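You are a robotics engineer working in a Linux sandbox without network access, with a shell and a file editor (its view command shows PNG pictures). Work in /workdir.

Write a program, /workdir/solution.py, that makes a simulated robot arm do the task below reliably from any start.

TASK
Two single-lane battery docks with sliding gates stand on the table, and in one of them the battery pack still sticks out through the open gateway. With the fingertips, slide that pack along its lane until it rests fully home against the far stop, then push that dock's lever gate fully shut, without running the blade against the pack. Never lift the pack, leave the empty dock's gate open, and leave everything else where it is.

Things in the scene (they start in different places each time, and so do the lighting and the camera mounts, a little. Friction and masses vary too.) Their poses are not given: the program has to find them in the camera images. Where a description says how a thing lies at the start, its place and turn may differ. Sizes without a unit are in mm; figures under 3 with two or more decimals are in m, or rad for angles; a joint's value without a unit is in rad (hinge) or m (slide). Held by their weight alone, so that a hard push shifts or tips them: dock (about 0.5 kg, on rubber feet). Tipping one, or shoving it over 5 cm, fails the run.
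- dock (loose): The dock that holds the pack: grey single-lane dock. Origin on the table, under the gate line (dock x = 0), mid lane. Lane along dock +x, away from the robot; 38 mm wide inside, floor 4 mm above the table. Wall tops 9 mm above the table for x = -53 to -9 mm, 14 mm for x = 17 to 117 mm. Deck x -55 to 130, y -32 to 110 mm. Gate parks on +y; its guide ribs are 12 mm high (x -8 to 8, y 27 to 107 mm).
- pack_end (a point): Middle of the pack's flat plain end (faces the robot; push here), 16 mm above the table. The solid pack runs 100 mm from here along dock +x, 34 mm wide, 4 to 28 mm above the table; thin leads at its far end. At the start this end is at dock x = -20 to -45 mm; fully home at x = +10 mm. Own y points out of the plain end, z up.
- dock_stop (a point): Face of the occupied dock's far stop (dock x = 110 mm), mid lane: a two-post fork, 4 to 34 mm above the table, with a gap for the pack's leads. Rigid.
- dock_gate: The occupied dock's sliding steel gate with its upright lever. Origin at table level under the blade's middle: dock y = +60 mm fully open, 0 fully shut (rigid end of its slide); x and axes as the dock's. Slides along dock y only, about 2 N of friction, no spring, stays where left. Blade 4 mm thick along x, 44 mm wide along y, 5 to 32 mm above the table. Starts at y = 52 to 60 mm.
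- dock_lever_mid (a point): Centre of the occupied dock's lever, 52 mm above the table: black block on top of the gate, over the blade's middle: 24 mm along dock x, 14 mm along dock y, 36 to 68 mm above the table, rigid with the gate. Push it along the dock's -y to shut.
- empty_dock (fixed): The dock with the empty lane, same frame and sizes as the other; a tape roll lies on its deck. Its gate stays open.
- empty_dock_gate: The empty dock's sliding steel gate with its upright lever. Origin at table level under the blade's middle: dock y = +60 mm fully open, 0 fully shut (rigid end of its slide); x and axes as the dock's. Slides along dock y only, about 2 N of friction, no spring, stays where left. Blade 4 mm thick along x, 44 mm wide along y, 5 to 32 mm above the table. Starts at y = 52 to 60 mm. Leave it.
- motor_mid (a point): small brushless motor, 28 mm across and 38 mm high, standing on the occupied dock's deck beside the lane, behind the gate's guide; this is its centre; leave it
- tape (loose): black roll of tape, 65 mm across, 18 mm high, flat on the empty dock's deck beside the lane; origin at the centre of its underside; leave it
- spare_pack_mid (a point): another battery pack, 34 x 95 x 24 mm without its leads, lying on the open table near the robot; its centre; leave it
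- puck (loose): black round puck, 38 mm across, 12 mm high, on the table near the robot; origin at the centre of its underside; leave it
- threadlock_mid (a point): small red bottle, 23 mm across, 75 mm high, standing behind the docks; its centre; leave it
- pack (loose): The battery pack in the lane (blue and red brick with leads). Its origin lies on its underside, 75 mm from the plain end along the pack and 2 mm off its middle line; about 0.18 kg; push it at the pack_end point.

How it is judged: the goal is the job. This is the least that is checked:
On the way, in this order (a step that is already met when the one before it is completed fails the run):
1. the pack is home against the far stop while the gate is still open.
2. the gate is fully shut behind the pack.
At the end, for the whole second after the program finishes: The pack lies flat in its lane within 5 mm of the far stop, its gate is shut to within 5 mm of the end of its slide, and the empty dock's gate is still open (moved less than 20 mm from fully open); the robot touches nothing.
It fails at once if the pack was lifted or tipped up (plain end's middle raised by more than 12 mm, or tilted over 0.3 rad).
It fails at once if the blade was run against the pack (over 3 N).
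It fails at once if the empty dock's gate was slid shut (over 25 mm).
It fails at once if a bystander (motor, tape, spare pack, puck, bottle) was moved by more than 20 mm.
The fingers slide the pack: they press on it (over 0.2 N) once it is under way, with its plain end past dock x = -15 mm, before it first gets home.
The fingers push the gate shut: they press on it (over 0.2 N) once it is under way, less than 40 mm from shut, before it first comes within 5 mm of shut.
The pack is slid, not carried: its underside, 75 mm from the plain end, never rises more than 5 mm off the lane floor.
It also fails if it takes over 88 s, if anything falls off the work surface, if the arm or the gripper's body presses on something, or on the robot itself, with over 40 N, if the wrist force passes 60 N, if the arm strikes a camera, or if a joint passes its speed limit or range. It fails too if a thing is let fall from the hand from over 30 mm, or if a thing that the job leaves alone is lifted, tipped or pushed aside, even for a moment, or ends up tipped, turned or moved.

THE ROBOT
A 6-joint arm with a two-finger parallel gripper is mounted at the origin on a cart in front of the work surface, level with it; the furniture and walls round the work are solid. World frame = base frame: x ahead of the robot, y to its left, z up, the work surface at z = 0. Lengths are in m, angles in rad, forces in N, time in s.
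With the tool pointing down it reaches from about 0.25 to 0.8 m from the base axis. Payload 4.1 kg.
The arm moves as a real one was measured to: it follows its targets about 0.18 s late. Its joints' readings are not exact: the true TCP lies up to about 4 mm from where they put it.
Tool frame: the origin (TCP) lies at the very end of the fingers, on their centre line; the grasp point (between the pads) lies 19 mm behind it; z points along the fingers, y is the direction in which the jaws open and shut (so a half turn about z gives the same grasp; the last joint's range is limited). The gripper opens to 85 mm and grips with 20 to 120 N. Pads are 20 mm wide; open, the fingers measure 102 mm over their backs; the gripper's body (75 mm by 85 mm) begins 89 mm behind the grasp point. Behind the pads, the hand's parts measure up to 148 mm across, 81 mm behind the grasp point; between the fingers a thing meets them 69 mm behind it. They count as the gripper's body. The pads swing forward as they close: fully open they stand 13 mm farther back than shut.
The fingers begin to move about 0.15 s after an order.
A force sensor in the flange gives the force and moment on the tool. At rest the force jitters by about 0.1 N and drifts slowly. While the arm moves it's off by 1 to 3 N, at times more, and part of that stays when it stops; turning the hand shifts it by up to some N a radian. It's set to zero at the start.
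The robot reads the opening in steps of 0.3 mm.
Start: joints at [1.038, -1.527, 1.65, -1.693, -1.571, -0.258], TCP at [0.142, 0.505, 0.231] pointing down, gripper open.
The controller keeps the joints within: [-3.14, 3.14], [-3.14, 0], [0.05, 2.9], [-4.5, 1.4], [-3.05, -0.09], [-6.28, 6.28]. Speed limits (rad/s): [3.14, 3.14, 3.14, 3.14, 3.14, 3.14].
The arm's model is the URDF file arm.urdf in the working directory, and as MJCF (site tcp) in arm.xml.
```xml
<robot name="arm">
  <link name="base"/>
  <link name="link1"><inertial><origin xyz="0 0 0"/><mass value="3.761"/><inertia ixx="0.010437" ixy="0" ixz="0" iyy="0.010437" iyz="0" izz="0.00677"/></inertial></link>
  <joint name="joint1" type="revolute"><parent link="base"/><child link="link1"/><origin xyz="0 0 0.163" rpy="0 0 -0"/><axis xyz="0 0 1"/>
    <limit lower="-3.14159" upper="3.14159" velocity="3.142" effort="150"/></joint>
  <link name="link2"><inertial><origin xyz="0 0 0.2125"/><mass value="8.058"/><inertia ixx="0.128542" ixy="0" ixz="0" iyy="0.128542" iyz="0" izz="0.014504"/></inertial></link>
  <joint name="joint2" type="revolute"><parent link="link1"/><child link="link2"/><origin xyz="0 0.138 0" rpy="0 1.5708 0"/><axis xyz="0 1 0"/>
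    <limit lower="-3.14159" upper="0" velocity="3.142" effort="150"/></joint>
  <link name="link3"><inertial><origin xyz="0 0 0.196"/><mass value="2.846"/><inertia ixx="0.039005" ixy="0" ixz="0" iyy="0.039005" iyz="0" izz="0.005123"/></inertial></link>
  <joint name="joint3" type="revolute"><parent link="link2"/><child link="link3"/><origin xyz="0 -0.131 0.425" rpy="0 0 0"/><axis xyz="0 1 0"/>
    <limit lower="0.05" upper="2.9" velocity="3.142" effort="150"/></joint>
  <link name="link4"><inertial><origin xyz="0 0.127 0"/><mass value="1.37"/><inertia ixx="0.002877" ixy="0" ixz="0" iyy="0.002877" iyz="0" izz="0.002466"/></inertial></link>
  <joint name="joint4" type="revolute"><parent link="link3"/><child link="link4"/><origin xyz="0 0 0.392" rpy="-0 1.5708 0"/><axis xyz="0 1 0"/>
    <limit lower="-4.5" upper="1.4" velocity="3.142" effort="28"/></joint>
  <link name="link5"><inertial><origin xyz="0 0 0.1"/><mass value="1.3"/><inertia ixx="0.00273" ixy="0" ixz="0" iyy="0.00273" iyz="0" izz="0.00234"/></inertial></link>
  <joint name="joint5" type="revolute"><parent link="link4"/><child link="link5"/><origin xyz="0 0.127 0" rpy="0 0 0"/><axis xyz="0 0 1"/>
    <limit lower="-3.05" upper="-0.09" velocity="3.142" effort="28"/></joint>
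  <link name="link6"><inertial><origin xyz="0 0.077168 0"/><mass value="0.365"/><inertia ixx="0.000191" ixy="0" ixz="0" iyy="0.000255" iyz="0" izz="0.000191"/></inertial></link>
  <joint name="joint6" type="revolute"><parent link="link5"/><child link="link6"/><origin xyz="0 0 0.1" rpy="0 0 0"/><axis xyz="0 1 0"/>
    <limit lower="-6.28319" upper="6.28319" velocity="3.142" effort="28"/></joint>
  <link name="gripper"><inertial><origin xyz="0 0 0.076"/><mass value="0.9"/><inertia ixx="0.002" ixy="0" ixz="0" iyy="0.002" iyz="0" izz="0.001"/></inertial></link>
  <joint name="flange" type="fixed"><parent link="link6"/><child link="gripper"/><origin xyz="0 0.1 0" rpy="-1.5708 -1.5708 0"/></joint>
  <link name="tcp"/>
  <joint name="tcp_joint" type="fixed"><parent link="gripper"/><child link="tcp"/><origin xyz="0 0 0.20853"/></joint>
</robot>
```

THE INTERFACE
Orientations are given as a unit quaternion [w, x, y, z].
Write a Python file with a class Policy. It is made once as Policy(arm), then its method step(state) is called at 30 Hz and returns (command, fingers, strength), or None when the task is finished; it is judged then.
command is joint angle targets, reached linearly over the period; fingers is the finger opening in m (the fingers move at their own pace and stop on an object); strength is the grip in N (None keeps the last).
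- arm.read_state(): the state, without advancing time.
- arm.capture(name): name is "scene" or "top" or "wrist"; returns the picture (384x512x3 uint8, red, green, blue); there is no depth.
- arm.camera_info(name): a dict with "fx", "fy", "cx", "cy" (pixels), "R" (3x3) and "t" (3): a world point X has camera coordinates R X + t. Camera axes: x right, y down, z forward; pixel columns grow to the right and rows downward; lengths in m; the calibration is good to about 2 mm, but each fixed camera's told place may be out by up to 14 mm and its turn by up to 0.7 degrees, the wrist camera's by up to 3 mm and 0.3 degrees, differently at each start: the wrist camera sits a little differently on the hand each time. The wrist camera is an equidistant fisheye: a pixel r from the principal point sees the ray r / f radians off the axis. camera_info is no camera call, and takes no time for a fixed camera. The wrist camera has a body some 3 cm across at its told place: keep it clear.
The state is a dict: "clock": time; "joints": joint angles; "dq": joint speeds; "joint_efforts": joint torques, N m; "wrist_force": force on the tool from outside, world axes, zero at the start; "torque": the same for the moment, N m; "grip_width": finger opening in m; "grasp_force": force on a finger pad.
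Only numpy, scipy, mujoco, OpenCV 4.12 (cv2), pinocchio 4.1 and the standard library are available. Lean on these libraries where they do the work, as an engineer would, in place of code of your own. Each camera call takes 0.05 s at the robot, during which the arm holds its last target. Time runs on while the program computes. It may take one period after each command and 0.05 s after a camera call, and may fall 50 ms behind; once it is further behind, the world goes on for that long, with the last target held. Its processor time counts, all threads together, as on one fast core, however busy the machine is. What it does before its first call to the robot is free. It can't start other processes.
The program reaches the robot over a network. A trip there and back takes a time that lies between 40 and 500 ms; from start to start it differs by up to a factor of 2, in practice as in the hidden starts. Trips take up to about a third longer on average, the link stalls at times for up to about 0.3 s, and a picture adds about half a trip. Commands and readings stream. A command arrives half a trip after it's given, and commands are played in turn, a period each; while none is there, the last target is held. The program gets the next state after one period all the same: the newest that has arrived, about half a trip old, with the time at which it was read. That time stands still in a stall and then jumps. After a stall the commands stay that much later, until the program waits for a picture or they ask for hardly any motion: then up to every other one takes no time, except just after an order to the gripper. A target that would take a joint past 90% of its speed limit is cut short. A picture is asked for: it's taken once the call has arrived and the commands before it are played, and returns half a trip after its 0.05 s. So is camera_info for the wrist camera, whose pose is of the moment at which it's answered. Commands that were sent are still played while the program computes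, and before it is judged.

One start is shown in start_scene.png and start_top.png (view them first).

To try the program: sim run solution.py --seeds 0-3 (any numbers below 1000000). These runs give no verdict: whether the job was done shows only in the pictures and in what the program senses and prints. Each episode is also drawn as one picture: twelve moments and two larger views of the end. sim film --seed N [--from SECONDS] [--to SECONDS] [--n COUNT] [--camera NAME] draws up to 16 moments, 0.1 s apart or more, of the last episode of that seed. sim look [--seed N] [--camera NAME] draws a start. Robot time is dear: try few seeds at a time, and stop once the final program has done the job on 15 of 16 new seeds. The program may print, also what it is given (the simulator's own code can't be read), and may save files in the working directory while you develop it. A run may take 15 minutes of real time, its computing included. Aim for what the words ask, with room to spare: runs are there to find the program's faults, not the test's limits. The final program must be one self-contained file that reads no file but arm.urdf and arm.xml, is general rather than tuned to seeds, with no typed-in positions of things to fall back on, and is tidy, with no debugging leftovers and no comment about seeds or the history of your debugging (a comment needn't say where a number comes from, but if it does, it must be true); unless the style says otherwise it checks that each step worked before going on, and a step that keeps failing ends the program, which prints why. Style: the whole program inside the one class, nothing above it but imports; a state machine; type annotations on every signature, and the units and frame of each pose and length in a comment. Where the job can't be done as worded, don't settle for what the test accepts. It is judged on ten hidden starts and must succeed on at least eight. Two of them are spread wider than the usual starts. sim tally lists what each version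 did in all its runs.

View /workdir/start_scene.png

View /workdir/start_top.png

```bash
cd /workdir; ls -la; cat arm.xml; sim --help; nproc; python -V
```

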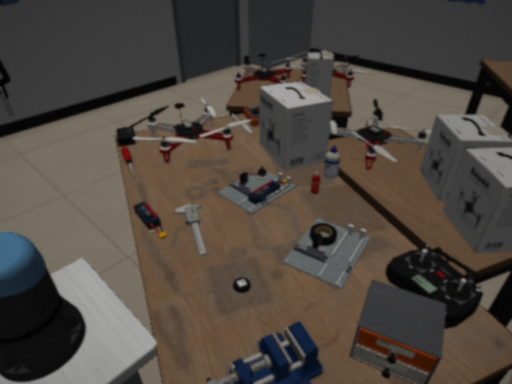

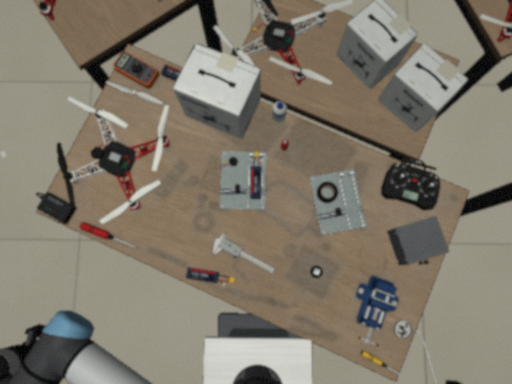

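```text
total 568
drwxr-xr-x  3 agent agent   4096 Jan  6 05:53 .
drwxr-xr-x 23 root  root    4096 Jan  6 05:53 ..
-rw-r--r--  1 agent agent   2854 Jan  1  1970 arm.urdf
-rw-r--r--  1 agent agent   1909 Jan  1  1970 arm.xml
drwxr-xr-x  2 agent agent   4096 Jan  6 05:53 pics
-rw-r--r--  1 agent agent 251269 Jan  1  1970 start_scene.png
-rw-r--r--  1 agent agent 303203 Jan  1  1970 start_top.png
<mujoco model="arm">
  <compiler angle="radian" eulerseq="XYZ"/>
  <worldbody>
    <body name="link1" pos="0 0 0.163" euler="0 0 -0">
      <joint name="joint1" axis="0 0 1" range="-3.14159 3.14159" armature="2.92"/>
      <inertial pos="0 0 0" mass="3.761" fullinertia="0.010437 0.010437 0.00677 0 0 0"/>
      <body name="link2" pos="0 0.138 0" euler="0 1.5708 0">
        <joint name="joint2" axis="0 1 0" range="-3.14159 0" armature="2.92"/>
        <inertial pos="0 0 0.2125" mass="8.058" fullinertia="0.128542 0.128542 0.014504 0 0 0"/>
        <body name="link3" pos="0 -0.131 0.425" euler="0 0 0">
          <joint name="joint3" axis="0 1 0" range="0.05 2.9" armature="2.59"/>
          <inertial pos="0 0 0.196" mass="2.846" fullinertia="0.039005 0.039005 0.005123 0 0 0"/>
          <body name="link4" pos="0 0 0.392" euler="-0 1.5708 0">
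            <joint name="joint4" axis="0 1 0" range="-4.5 1.4" armature="0.303"/>
            <inertial pos="0 0.127 0" mass="1.37" fullinertia="0.002877 0.002877 0.002466 0 0 0"/>
            <body name="link5" pos="0 0.127 0" euler="0 0 0">
              <joint name="joint5" axis="0 0 1" range="-3.05 -0.09" armature="0.298"/>
              <inertial pos="0 0 0.1" mass="1.3" fullinertia="0.00273 0.00273 0.00234 0 0 0"/>
              <body name="link6" pos="0 0 0.1" euler="0 0 0">
                <joint name="joint6" axis="0 1 0" range="-6.28319 6.28319" armature="0.292"/>
                <inertial pos="0 0.077168 0" mass="0.365" fullinertia="0.000191 0.000255 0.000191 0 0 0"/>
                <body name="gripper" pos="0 0.1 0" euler="-1.5708 -1.5708 0">
                  <inertial pos="0 0 0.076" mass="0.9" diaginertia="0.002 0.002 0.001"/>
                  <site name="tcp" pos="0 0 0.20853"/>
                </body>
              </body>
            </body>
          </body>
        </body>
      </body>
    </body>
  </worldbody>
</mujoco>usage: sim [-h] {run,look,film,tally} ...

positional arguments:
  {run,look,film,tally}

options:
  -h, --help            show this help message and exit
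4
Python 3.13.15
```

```bash
cd /workdir; sim run --help; sim look --help; sim film --help; sim tally --help; ls pics; for s in 0 1 2 3 4 5; do sim look --seed $s --camera top; done; sim look --seed 0 --camera wrist; ls -la pics
```

```text
usage: sim run [-h] [--seeds SEEDS] [--film] program

positional arguments:
  program

options:
  -h, --help     show this help message and exit
  --seeds SEEDS
  --film
usage: sim look [-h] [--seed SEED] [--camera CAMERA]

options:
  -h, --help       show this help message and exit
  --seed SEED
  --camera CAMERA
usage: sim film [-h] [--seed SEED] [--from START] [--to STOP] [--n N]
                [--camera CAMERA]

options:
  -h, --help       show this help message and exit
  --seed SEED
  --from START
  --to STOP
  --n N
  --camera CAMERA
usage: sim tally [-h] [program]

positional arguments:
  program

options:
  -h, --help  show this help message and exit
picture: /workdir/pics/look_1.png
picture: /workdir/pics/look_2.png
picture: /workdir/pics/look_3.png
picture: /workdir/pics/look_4.png
picture: /workdir/pics/look_5.png
picture: /workdir/pics/look_6.png
picture: /workdir/pics/look_7.png
total 2072
drwxr-xr-x 2 agent agent   4096 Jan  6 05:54 .
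drwxr-xr-x 3 agent agent   4096 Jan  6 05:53 ..
-rw-r--r-- 1 agent agent 301400 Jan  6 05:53 look_1.png
-rw-r--r-- 1 agent agent 302547 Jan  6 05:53 look_2.png
-rw-r--r-- 1 agent agent 303832 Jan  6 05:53 look_3.png
-rw-r--r-- 1 agent agent 302581 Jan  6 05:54 look_4.png
-rw-r--r-- 1 agent agent 303340 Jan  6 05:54 look_5.png
-rw-r--r-- 1 agent agent 304166 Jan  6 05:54 look_6.png
-rw-r--r-- 1 agent agent 282445 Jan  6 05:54 look_7.png
```

```bash
cd /workdir; python -c "
import cv2,numpy as np
im=[cv2.imread(f'pics/look_{i}.png') for i in range(1,7)]
print(im[0].shape)
cv2.imwrite('m.png',np.vstack([np.hstack(im[:3]),np.hstack(im[3:])]))"
```

View /workdir/m.png

View /workdir/pics/look_7.png

```text
(384, 512, 3)
```

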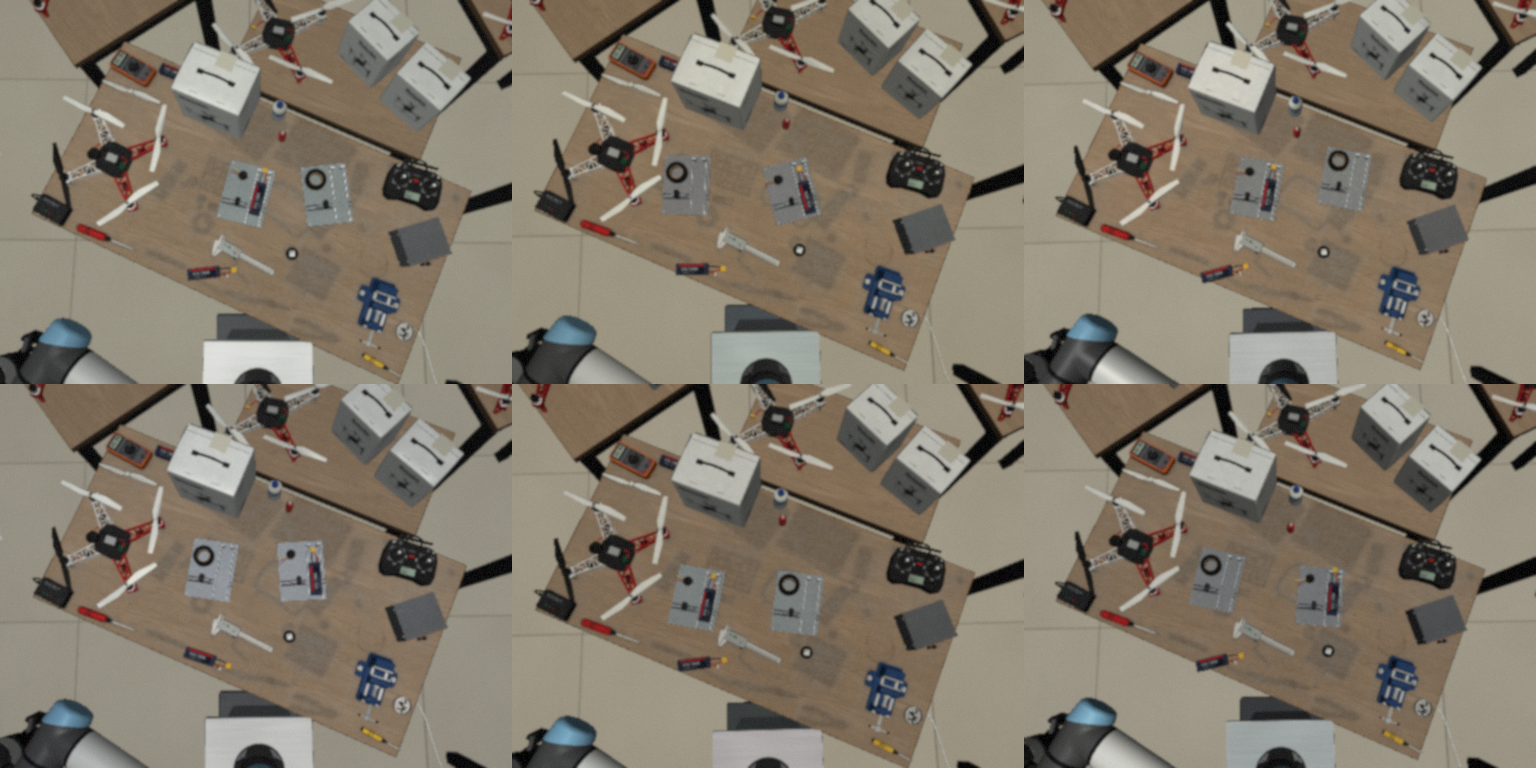

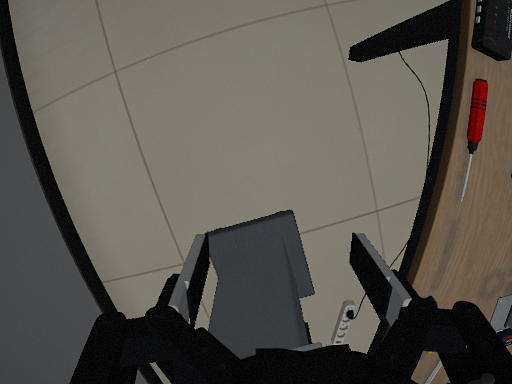

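```bash
cd /workdir; mkdir -p dev; cat > dev/p0.py <<'E'
import numpy as np, pickle, mujoco, os
class Policy:
    def __init__(s, arm):
        s.arm=arm
    def step(s, st):
        np.set_printoptions(precision=4,suppress=True)
        print(st)
        d={}
        for n in ['top','scene','wrist']:
            d[n]=(s.arm.capture(n), s.arm.camera_info(n)); print(n,d[n][1], -np.array(d[n][1]['R']).T@np.array(d[n][1]['t']), s.arm.read_state()['clock'])
        m=mujoco.MjModel.from_xml_path('arm.xml'); dd=mujoco.MjData(m); dd.qpos[:]=st['joints']; mujoco.mj_kinematics(m,dd)
        R=dd.site_xmat[0].reshape(3,3); p=dd.site_xpos[0]; print(R,p)
        ci=d['wrist'][1]; Rc=np.array(ci['R']); c=-Rc.T@np.array(ci['t'])
        print('cam in tool',R.T@(c-p), R.T@Rc.T)
        print(os.getcwd())
        pickle.dump(d,open('dev/p0.pkl','wb'))
        return None
E
sim run dev/p0.py --seeds 0; ls dev pics
```

```text
seed 0: ran (3.64 s)
  peaks (forces smoothed over 0.04 s; joint_speed as a share of its limit): {'wrist_N': 0.02, 'joint_speed': 0.0}
  printed:
    {'clock': 0.0, 'joints': array([ 1.0379, -1.5271,  1.6497, -1.6932, -1.5708, -0.2582]), 'dq': array([ 0.0006, -0.0003, -0.0007, -0.0007, -0.0001, -0.0001]), 'joint_efforts': array([  0.0328, -24.8972, -22.9441,  -2.5482,  -0.0016,   0.016 ]), 'wrist_force': array([0., 0., 0.]), 'torque': array([-0.0001, -0.0008,  0.0005]), 'grasp_force': 0.0, 'grip_width': 0.08533999999999999}
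    top {'fx': 448.0394018935069, 'fy': 448.0394018935069, 'cx': 258.139568203106, 'cy': 198.91149156469916, 'R': array([[-0.0031, -1.    ,  0.0015],
           [-0.9872,  0.0028, -0.1597],
           [ 0.1597, -0.002 , -0.9872]]), 't': array([0.0029, 0.5695, 1.2887])} [0.3564 0.0039 1.3631] 0.45
    scene {'fx': 360.7124125519832, 'fy': 360.7124125519832, 'cx': 252.87955782643232, 'cy': 195.47555184675787, 'R': array([[ 0.6962, -0.7171, -0.0332],
           [-0.438 , -0.3877, -0.811 ],
           [ 0.5687,  0.5792, -0.5841]]), 't': array([-0.3939,  0.2762,  0.6791])} [ 0.009  -0.5686  0.6076] 1.1
    wrist {'fx': 327.3872980389436, 'fy': 327.3872980389436, 'cx': 254.97604732197325, 'cy': 191.42498963132167, 'R': array([[ 0.9626, -0.271 , -0.0012],
           [-0.2598, -0.9241,  0.2802],
           [-0.0771, -0.2694, -0.9599]]), 't': array([0.0142, 0.4683, 0.5743])} [0.1522 0.5913 0.4201] 2.15
    [[ 0.2713  0.9625 -0.0001]
     [ 0.9625 -0.2713 -0.0001]
     [-0.0001 -0.     -1.    ]] [0.1425 0.5053 0.2311]
    cam in tool [ 0.0855 -0.0139 -0.189 ] [[ 0.0003 -0.96   -0.2801]
     [ 1.      0.0006 -0.001 ]
     [ 0.0012 -0.2801  0.96  ]]
    /workdir
1 run
dev:
p0.pkl
p0.py

pics:
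look_1.png
look_2.png
look_3.png
look_4.png
look_5.png
look_6.png
look_7.png
```

```bash
cd /workdir; cat > dev/rect.py <<'E'
import numpy as np,cv2,pickle
d=pickle.load(open('dev/p0.pkl','rb'))
ci=d['top'][1]
def rect(img,ci,z=0.004,res=0.002):
    xs=np.arange(0.95,0.2,-res); ys=np.arange(0.5,-0.5,-res)
    X,Y=np.meshgrid(xs,ys,indexing='ij'); P=np.stack([X,Y,0*X+z],-1)@ci['R'].T+ci['t']
    return cv2.remap(img,(ci['fx']*P[...,0]/P[...,2]+ci['cx']).astype('f4'),(ci['fy']*P[...,1]/P[...,2]+ci['cy']).astype('f4'),cv2.INTER_CUBIC)
a=rect(d['top'][0][...,::-1].copy(),ci,res=0.001)
cv2.imwrite('m.png',a)
E
python dev/rect.py
```

View /workdir/m.png

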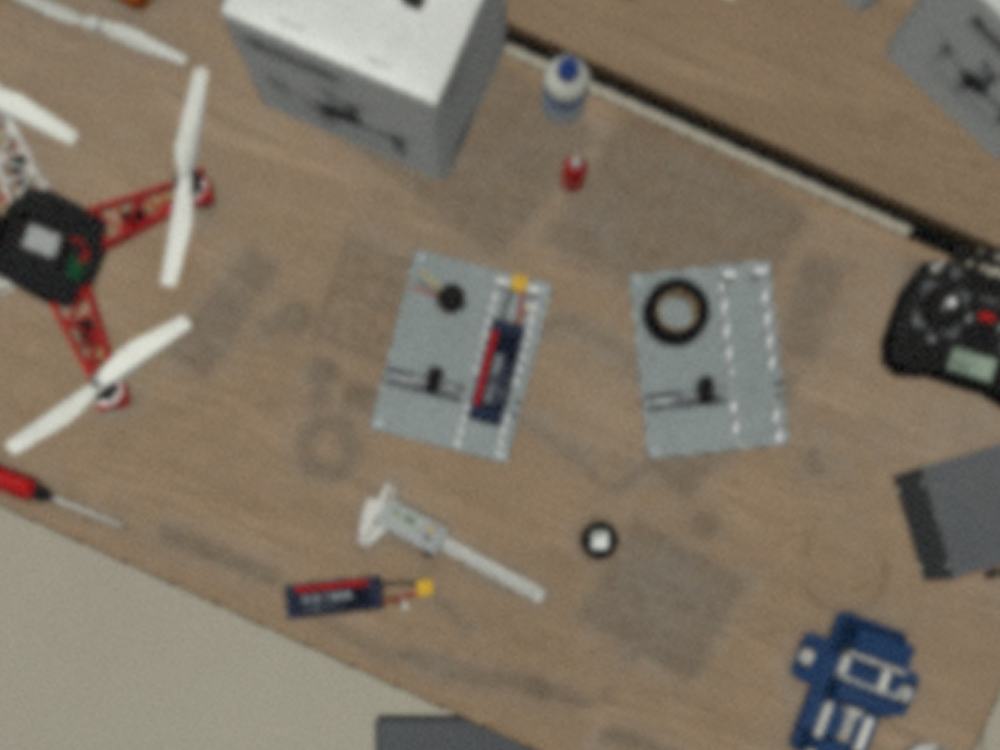

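```bash
cd /workdir; cat > dev/p1.py <<'E'
import numpy as np, pickle, mujoco, os
from scipy.spatial.transform import Rotation as Ro
class Policy:
    def __init__(s, arm):
        s.arm=arm; s.m=mujoco.MjModel.from_xml_path('arm.xml'); s.d=mujoco.MjData(s.m); s.g=None; s.log=[]; s.pics=[]
    def fk(s,q):
        s.d.qpos[:]=q; mujoco.mj_kinematics(s.m,s.d); mujoco.mj_comPos(s.m,s.d)
        return s.d.site_xpos[0].copy(), s.d.site_xmat[0].reshape(3,3).copy()
    def ik(s,p,yaw,q):
        Rt=Ro.from_euler('z',yaw).as_matrix()@np.diag([1,-1,-1.]); q=q.copy(); J=np.zeros((6,6))
        for i in range(30):
            pp,R=s.fk(q); e=np.r_[p-pp,Ro.from_matrix(Rt@R.T).as_rotvec()]
            if np.linalg.norm(e)<1e-6: break
            mujoco.mj_jacSite(s.m,s.d,J[:3],J[3:],0); q+=np.linalg.solve(J,e)
        return q
    def move(s,p,yaw,T):
        p0,y0=s.p,s.yaw; n=int(T*30)
        for i in range(1,n+1):
            u=i/n; u=u**3*(10-15*u+6*u*u); s.q=s.ik(p0+(p-p0)*u,y0+(yaw-y0)*u,s.q); yield
        s.p,s.yaw=p,yaw
    def snap(s):
        for i in range(15): yield
        im=s.arm.capture('wrist'); ci=s.arm.camera_info('wrist'); s.pics.append((im,ci,s.q.copy(),s.arm.read_state()))
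    def run(s):
        a=np.radians(-12); Rz=Ro.from_euler('z',a).as_matrix(); o=np.array([.552,.008,0]); D=lambda *v:o+Rz@np.array(v)
        yield from s.move(D(.02,.09,.2),a-np.pi/2,4)
        yield from s.snap()
        yield from s.move(D(.02,.09,.1),a-np.pi/2,1.5)
        yield from s.snap()
        yield from s.move(D(-.07,.0,.1),a-np.pi/2,1.5)
        yield from s.snap()
        yield from s.move(D(-.09,.0,.03),a-np.pi/2,1.5)
        yield from s.snap()
        yield from s.move(D(-.07,.0,.1),a-np.pi/2,1.5)
        yield from s.move(D(-.06,.02,.1),a,2.5)
        yield from s.snap()
        yield from s.move(D(-.16,.02,.1),a,1.5)
        yield from s.snap()
        yield from s.move(D(-.14,.02,.1),a,4)
        yield from s.snap()
    def step(s, st):
        if s.g is None:
            s.q=np.array(st['joints']); s.p,R=s.fk(s.q); s.yaw=np.arctan2(R[1,0],R[0,0]); s.g=s.run()
        s.log.append((st,s.q.copy()))
        try: next(s.g)
        except StopIteration:
            pickle.dump((s.log,s.pics),open('dev/p1.pkl','wb')); return None
        return s.q,0.0,40
E
sim run dev/p1.py --seeds 0; python -c "
import cv2,numpy as np,pickle
l,p=pickle.load(open('dev/p1.pkl','rb'))
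im=[x[0][...,::-1] for x in p]
cv2.imwrite('m.png',np.vstack([np.hstack(im[:3]),np.hstack(im[3:6])]))
cv2.imwrite('m2.png',cv2.resize(im[1],None,fx=3,fy=3,interpolation=cv2.INTER_CUBIC))"
```

View /workdir/m.png

View /workdir/m2.png

```text
seed 0: ran (30.17 s)
  peaks (forces smoothed over 0.04 s; joint_speed as a share of its limit): {'wrist_N': 0.39, 'joint_speed': 0.36}
seed 0 drawn, picture: /workdir/pics/film_2_0.png
1 run
```

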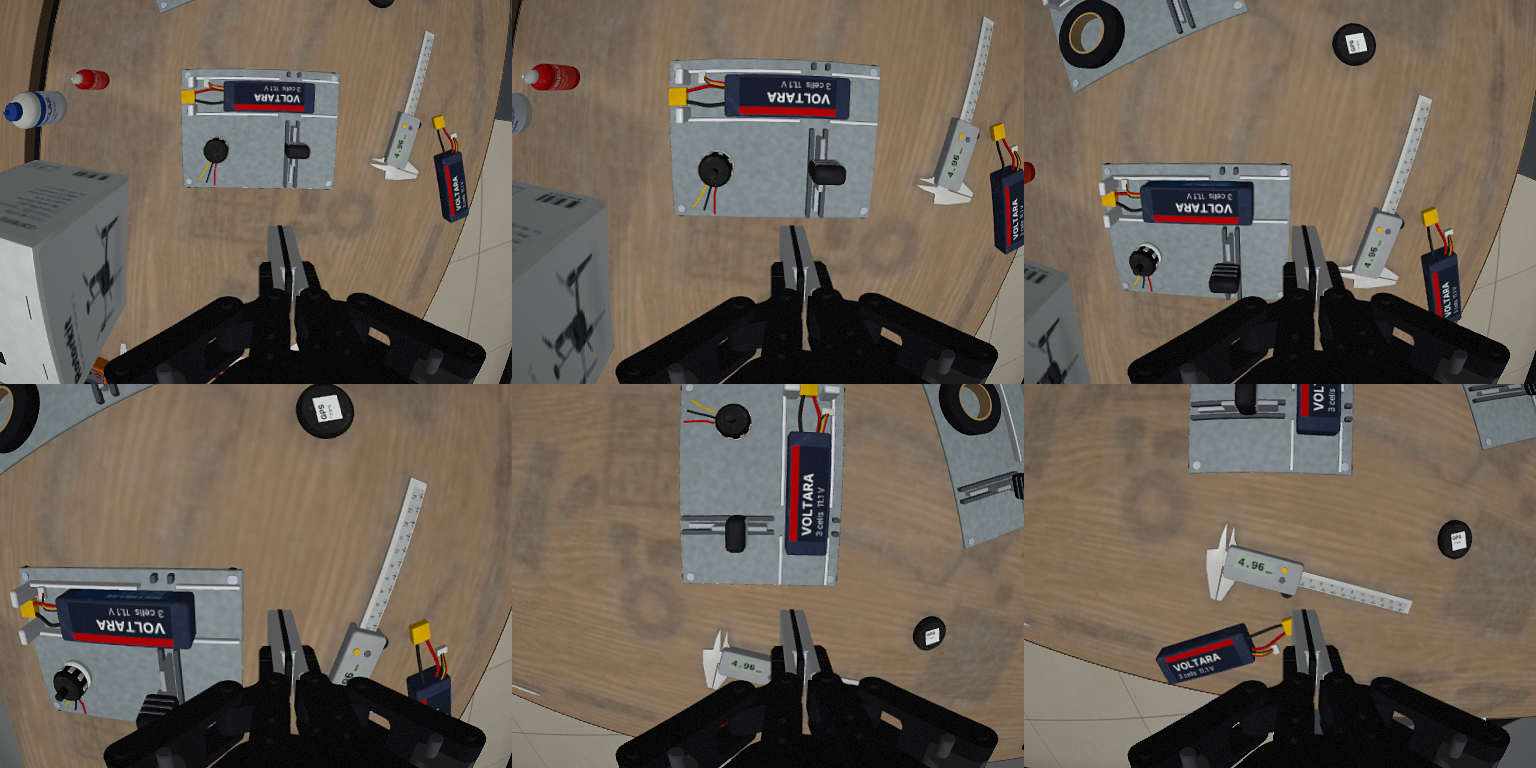

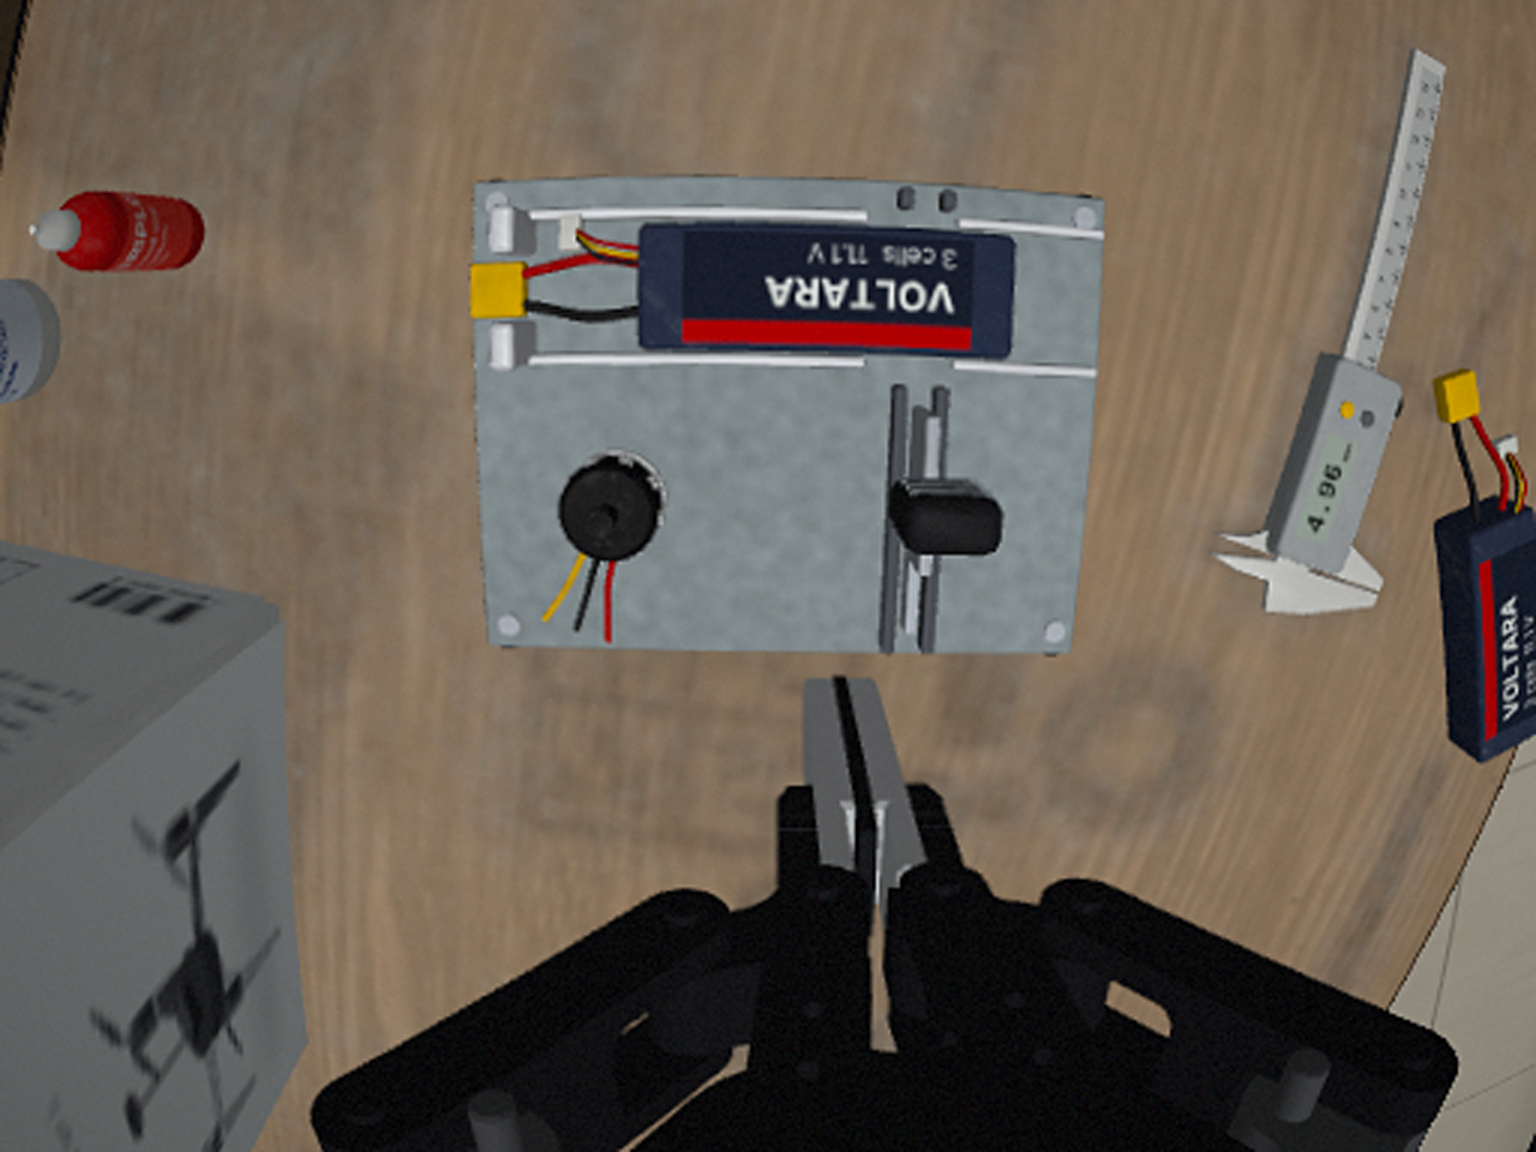

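```bash
cd /workdir; python -c "import matplotlib; print(matplotlib.__version__)"; cat > dev/a1.py <<'E'
import numpy as np,cv2,pickle,mujoco
from scipy.optimize import least_squares
from scipy.spatial.transform import Rotation as Ro
from scipy.ndimage import map_coordinates
np.set_printoptions(precision=2,suppress=True,linewidth=160)
l,pics=pickle.load(open('dev/p1.pkl','rb'))
m=mujoco.MjModel.from_xml_path('arm.xml'); d=mujoco.MjData(m)
def fk(q):
    d.qpos[:]=q; mujoco.mj_kinematics(m,d); return d.site_xpos[0].copy(), d.site_xmat[0].reshape(3,3).copy()
for i,(st,q) in enumerate(l):
    if i%8==0: print(i,round(st['clock'],2),fk(st['joints'])[0]*1e3,fk(q)[0]*1e3,st['wrist_force'],st['torque'],round(st['grip_width'],4))
for im,ci,q,st in pics:
    p,R=fk(q); c=-ci['R'].T@ci['t']; print(R.T@(c-p)*1e3, (fk(st['joints'])[0]-p)*1e3,np.degrees(Ro.from_matrix(R.T@ci['R'].T).as_rotvec()))
E
python dev/a1.py
```

```text
0 0.0 [142.46 505.26 231.14] [142.46 505.26 231.14] [0. 0. 0.] [-0. -0.  0.] 0.0853
8 0.07 [142.45 505.28 231.1 ] [143.66 504.16 231.05] [ 0.01  0.21 -0.19] [ 0.   -0.01  0.  ] 0.0853
16 0.33 [142.46 505.27 231.12] [151.07 497.32 230.54] [-0.1   0.2  -0.23] [ 0.   -0.   -0.01] 0.0853
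24 0.6 [143.53 504.28 231.05] [168.4  481.32 229.33] [-0.48 -0.04 -0.52] [0.02 0.01 0.  ] 0.0494
32 0.87 [149.77 498.51 230.62] [197.04 454.88 227.34] [-0.31 -0.1  -0.58] [ 0.02  0.02 -0.  ] 0.0095
40 1.13 [165.37 484.26 229.58] [236.45 418.5  224.6 ] [ 1.15  1.14 -0.58] [ 0.03  0.01 -0.01] 0.0
48 1.4 [192.07 459.79 227.72] [284.62 374.04 221.25] [ 2.15  1.58 -0.91] [ 0.01 -0.05 -0.02] 0.0
56 1.68 [231.09 424.08 225.07] [338.46 324.33 217.51] [ 3.43 -2.51 -0.14] [-0.06 -0.12 -0.03] 0.0
64 1.94 [278.01 381.08 221.78] [394.27 272.81 213.63] [ 7.43 -4.14 -0.66] [-0.12 -0.18 -0.06] 0.0
72 2.19 [327.62 335.53 218.37] [448.12 223.1  209.88] [ 5.56 -7.1  -0.43] [-0.25 -0.23 -0.08] 0.0
80 2.47 [384.72 282.9  214.39] [496.29 178.64 206.53] [  6.42 -10.    -0.02] [-0.37 -0.22 -0.1 ] 0.0
88 2.74 [440.47 231.29 210.56] [535.7  142.25 203.79] [  5.44 -11.94  -2.17] [-0.48 -0.17 -0.13] 0.0
96 3.0 [487.89 187.26 207.28] [564.34 115.82 201.8 ] [  2.05 -18.13   0.38] [-0.56 -0.11 -0.16] 0.0
104 3.27 [528.77 149.17 204.39] [581.67  99.82 200.6 ] [  1.07 -16.89   0.93] [-0.6  -0.04 -0.16] 0.0
112 3.54 [560.03 120.04 202.13] [589.08  92.98 200.08] [ -0.66 -17.52  -1.78] [-0.61  0.02 -0.16] 0.0
120 3.81 [579.03 102.35 200.78] [590.28  91.88 200.  ] [ -2.12 -17.75  -0.88] [-0.62  0.07 -0.15] 0.0
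128 4.07 [587.78  94.19 200.14] [590.28  91.88 200.  ] [ -3.06 -16.76   0.78] [-0.59  0.09 -0.15] 0.0
136 5.38 [590.28  91.87 200.01] [590.28  91.88 199.99] [ -2.85 -16.92  -0.36] [-0.6   0.11 -0.16] 0.0
144 5.65 [590.25  91.91 199.97] [590.28  91.88 194.21] [ -3.42 -16.86  -0.31] [-0.59  0.13 -0.16] 0.0
152 5.92 [590.29  91.87 199.95] [590.28  91.88 172.02] [ -2.84 -17.06  -0.41] [-0.59  0.11 -0.16] 0.0
160 6.18 [590.33  91.9  194.95] [590.28  91.88 139.67] [ -2.97 -17.26   0.9 ] [-0.61  0.09 -0.15] 0.0
168 6.46 [590.42  91.89 175.21] [590.28  91.88 112.19] [ -3.15 -17.46   0.16] [-0.59  0.11 -0.15] 0.0
176 6.72 [590.45  91.87 144.51] [590.27  91.88 100.61] [ -2.09 -17.49   0.71] [-0.59  0.1  -0.15] 0.0
184 6.98 [590.34  91.86 117.04] [590.28  91.88 100.  ] [ -3.05 -17.11   0.25] [-0.6   0.12 -0.15] 0.0
192 7.26 [590.23  91.92 102.36] [590.28  91.88 100.  ] [ -2.84 -17.    -0.46] [-0.6   0.09 -0.15] 0.0
200 8.57 [590.24  91.86  99.95] [589.04  91.08 100.  ] [ -2.35 -17.56  -0.02] [-0.61  0.08 -0.16] 0.0
208 8.85 [590.26  91.88  99.98] [574.4   81.57 100.  ] [ -2.14 -17.37  -0.11] [-0.61  0.09 -0.15] 0.0
216 9.1 [589.2   91.14  99.99] [543.55  61.53 100.  ] [ -2.77 -17.19  -0.12] [-0.6   0.07 -0.15] 0.0
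224 9.38 [576.47  82.84 100.  ] [509.56  39.46 100.  ] [ -2.01 -16.81  -0.3 ] [-0.56  0.04 -0.15] 0.0
232 9.65 [548.23  64.25 100.14] [488.04  25.48 100.  ] [ -1.73 -18.43   0.35] [-0.61  0.09 -0.15] 0.0
240 9.91 [515.82  43.16 100.22] [483.53  22.55 100.  ] [ -3.04 -16.62  -0.42] [-0.61  0.1  -0.15] 0.0
248 10.18 [491.95  27.87 100.14] [483.53  22.55 100.  ] [ -2.63 -16.99  -0.34] [-0.63  0.13 -0.15] 0.0
256 11.5 [483.52  22.54  99.99] [483.53  22.55  99.99] [ -2.64 -16.55  -0.18] [-0.59  0.08 -0.16] 0.0
264 11.76 [483.53  22.54  99.97] [482.4   22.79  95.95] [ -2.57 -16.61  -0.01] [-0.58  0.09 -0.15] 0.0
272 12.03 [483.54  22.56  99.96] [478.06  23.72  80.41] [ -2.38 -17.12  -0.15] [-0.6   0.09 -0.15] 0.0
280 12.29 [482.66  22.72  96.72] [471.73  25.06  57.77] [ -3.07 -16.76   0.23] [-0.59  0.09 -0.15] 0.0
288 12.55 [479.13  23.48  83.87] [466.35  26.21  38.53] [ -2.7  -16.65   1.2 ] [-0.6   0.08 -0.15] 0.0
296 12.82 [472.95  24.81  61.75] [464.09  26.69  30.43] [ -2.55 -17.47   0.23] [-0.62  0.08 -0.15] 0.0
304 13.09 [467.39  25.98  42.  ] [463.97  26.71  30.  ] [ -2.52 -16.79   0.03] [-0.6   0.1  -0.16] 0.0
312 13.36 [464.49  26.58  31.85] [463.97  26.71  30.  ] [ -3.19 -17.38   0.12] [-0.6   0.13 -0.16] 0.0
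320 14.68 [463.99  26.71  30.01] [464.19  26.66  30.81] [ -3.45 -17.03   0.23] [-0.6   0.11 -0.16] 0.0
328 14.93 [463.97  26.72  30.  ] [466.88  26.09  40.41] [ -3.25 -17.24   0.25] [-0.6   0.12 -0.15] 0.0
336 15.21 [464.15  26.68  30.75] [472.53  24.89  60.64] [ -3.54 -17.57   0.1 ] [-0.62  0.12 -0.17] 0.0
344 15.47 [466.33  26.22  38.58] [478.76  23.57  82.93] [ -3.4  -17.5   -0.99] [-0.59  0.14 -0.16] 0.0
352 15.74 [471.55  25.11  56.87] [482.7   22.73  97.04] [ -1.96 -17.23  -0.22] [-0.61  0.11 -0.15] 0.0
360 16.02 [477.88  23.75  79.45] [483.53  22.55 100.  ] [ -3.38 -17.61  -0.52] [-0.61  0.1  -0.15] 0.0
368 16.27 [482.1   22.84  94.54] [483.67  22.73 100.  ] [ -2.8  -17.53  -0.25] [-0.6   0.1  -0.16] 0.0
376 16.54 [483.43  22.57  99.55] [484.49  23.75 100.  ] [ -2.87 -17.26  -0.85] [-0.59  0.1  -0.15] 0.0
384 16.81 [483.67  22.67  99.99] [486.19  25.89 100.  ] [ -3.03 -16.79  -1.08] [-0.6   0.11 -0.16] 0.0
392 17.08 [484.38  23.62 100.01] [488.61  28.93 100.  ] [ -2.05 -17.63   0.86] [-0.6   0.08 -0.16] 0.0
400 17.35 [485.94  25.57 100.01] [491.37  32.39 100.  ] [ -0.67 -17.88  -0.87] [-0.62  0.02 -0.17] 0.0
408 17.62 [488.27  28.47 100.02] [493.97  35.65 100.  ] [  1.69 -16.17  -0.74] [-0.6  -0.03 -0.17] 0.0
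416 17.88 [490.95  31.84 100.  ] [495.98  38.17 100.  ] [  4.24 -14.97  -0.54] [-0.56 -0.13 -0.15] 0.0
424 18.14 [493.49  35.07  99.99] [497.12  39.6  100.  ] [  4.13 -13.96   0.01] [-0.47 -0.2  -0.14] 0.0
432 18.42 [495.69  37.78 100.03] [497.46  40.03 100.  ] [  5.51 -11.59   0.38] [-0.41 -0.19 -0.12] 0.0
440 18.68 [496.94  39.4  100.01] [497.47  40.04 100.  ] [ 5.9  -9.91 -0.23] [-0.37 -0.21 -0.1 ] 0.0
448 18.95 [497.39  40.    99.99] [497.47  40.04 100.  ] [  7.21 -10.21  -0.56] [-0.36 -0.24 -0.1 ] 0.0
456 20.26 [497.47  40.05 100.02] [495.59  40.44 100.  ] [ 7.29 -9.9  -0.2 ] [-0.36 -0.24 -0.11] 0.0
464 20.52 [497.48  40.04 100.02] [480.05  43.74 100.  ] [  6.99 -10.22  -0.24] [-0.38 -0.24 -0.09] 0.0
472 20.79 [495.68  40.37 100.  ] [450.6  50.  100. ] [  7.37 -10.23  -0.14] [-0.35 -0.26 -0.11] 0.0
480 21.06 [482.23  43.26 100.01] [420.18  56.47 100.  ] [  7.3  -10.52  -0.27] [-0.36 -0.28 -0.1 ] 0.0
488 21.32 [454.97  49.06 100.15] [402.53  60.22 100.  ] [  7.66 -10.    -0.21] [-0.32 -0.25 -0.11] 0.0
496 21.58 [425.69  55.33 100.21] [399.65  60.83 100.  ] [ 6.68 -9.13 -0.49] [-0.35 -0.23 -0.1 ] 0.0
504 21.86 [405.31  59.65 100.09] [399.65  60.83 100.  ] [  7.51 -10.28   0.39] [-0.33 -0.2  -0.11] 0.0
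512 23.18 [399.69  60.82 100.  ] [399.65  60.83 100.  ] [ 7.21 -9.44 -0.03] [-0.33 -0.25 -0.1 ] 0.0
520 23.45 [399.66  60.83 100.01] [399.75  60.81 100.  ] [ 7.25 -9.46 -0.22] [-0.34 -0.25 -0.11] 0.0
528 23.72 [399.69  60.82 100.04] [400.18  60.72 100.  ] [ 7.21 -9.13 -0.17] [-0.33 -0.25 -0.1 ] 0.0
536 23.98 [399.73  60.81  99.99] [401.05  60.53 100.  ] [ 7.19 -9.53 -0.11] [-0.33 -0.24 -0.11] 0.0
544 24.23 [400.06  60.77  99.99] [402.43  60.24 100.  ] [ 7.38 -9.56 -0.26] [-0.34 -0.25 -0.11] 0.0
552 24.52 [400.91  60.57 100.  ] [404.26  59.85 100.  ] [ 6.8  -9.73  0.09] [-0.33 -0.24 -0.1 ] 0.0
560 24.77 [402.19  60.3  100.02] [406.44  59.39 100.  ] [ 6.13 -9.06  0.12] [-0.31 -0.21 -0.1 ] 0.0
568 25.05 [403.98  59.92  99.99] [408.83  58.88 100.  ] [ 6.84 -9.64 -0.34] [-0.34 -0.21 -0.1 ] 0.0
576 25.32 [406.13  59.44 100.01] [411.26  58.36 100.  ] [ 6.39 -9.42 -0.24] [-0.33 -0.22 -0.08] 0.0
584 25.58 [408.48  58.93 100.02] [413.56  57.87 100.  ] [ 7.15 -9.55 -0.49] [-0.33 -0.23 -0.09] 0.0
592 25.85 [410.91  58.43 100.01] [415.58  57.44 100.  ] [ 6.31 -9.67  0.33] [-0.32 -0.21 -0.09] 0.0
600 26.11 [413.13  57.96  99.99] [417.19  57.1  100.  ] [ 6.93 -9.79  0.87] [-0.34 -0.23 -0.1 ] 0.0
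608 26.37 [415.17  57.52 100.01] [418.32  56.86 100.  ] [  6.27 -10.22  -0.23] [-0.35 -0.21 -0.11] 0.0
616 26.65 [416.96  57.18 100.01] [418.96  56.73 100.  ] [ 6.22 -9.88 -0.38] [-0.35 -0.2  -0.1 ] 0.0
624 26.91 [418.1   56.9   99.98] [419.19  56.68 100.  ] [ 6.18 -9.7  -0.57] [-0.35 -0.21 -0.1 ] 0.0
632 27.18 [418.87  56.76 100.  ] [419.22  56.67 100.  ] [ 6.54 -9.8  -0.37] [-0.35 -0.22 -0.1 ] 0.0
640 27.44 [419.1  56.7 100. ] [419.22  56.67 100.  ] [ 6.29 -9.36 -0.4 ] [-0.34 -0.22 -0.1 ] 0.0
[  85.44  -13.94 -188.94] [-0.01  0.01  0.01] [-12.72 -12.82  89.31]
[  85.44  -13.94 -188.94] [-0.01 -0.01 -0.03] [-12.72 -12.82  89.31]
[  85.44  -13.94 -188.94] [-0.01 -0.01 -0.01] [-12.72 -12.82  89.31]
[  85.44  -13.94 -188.94] [ 0.01 -0.    0.01] [-12.72 -12.82  89.31]
[  85.44  -13.94 -188.94] [ 0.   -0.01  0.01] [-12.72 -12.82  89.31]
[  85.44  -13.94 -188.94] [ 0.01 -0.   -0.  ] [-12.72 -12.82  89.31]
[  85.44  -13.94 -188.94] [0.01 0.   0.02] [-12.72 -12.82  89.31]
Traceback (most recent call last):
  File "<string>", line 1, in <module>
    import matplotlib; print(matplotlib.__version__)
    ^^^^^^^^^^^^^^^^^
ModuleNotFoundError: No module named 'matplotlib'
```

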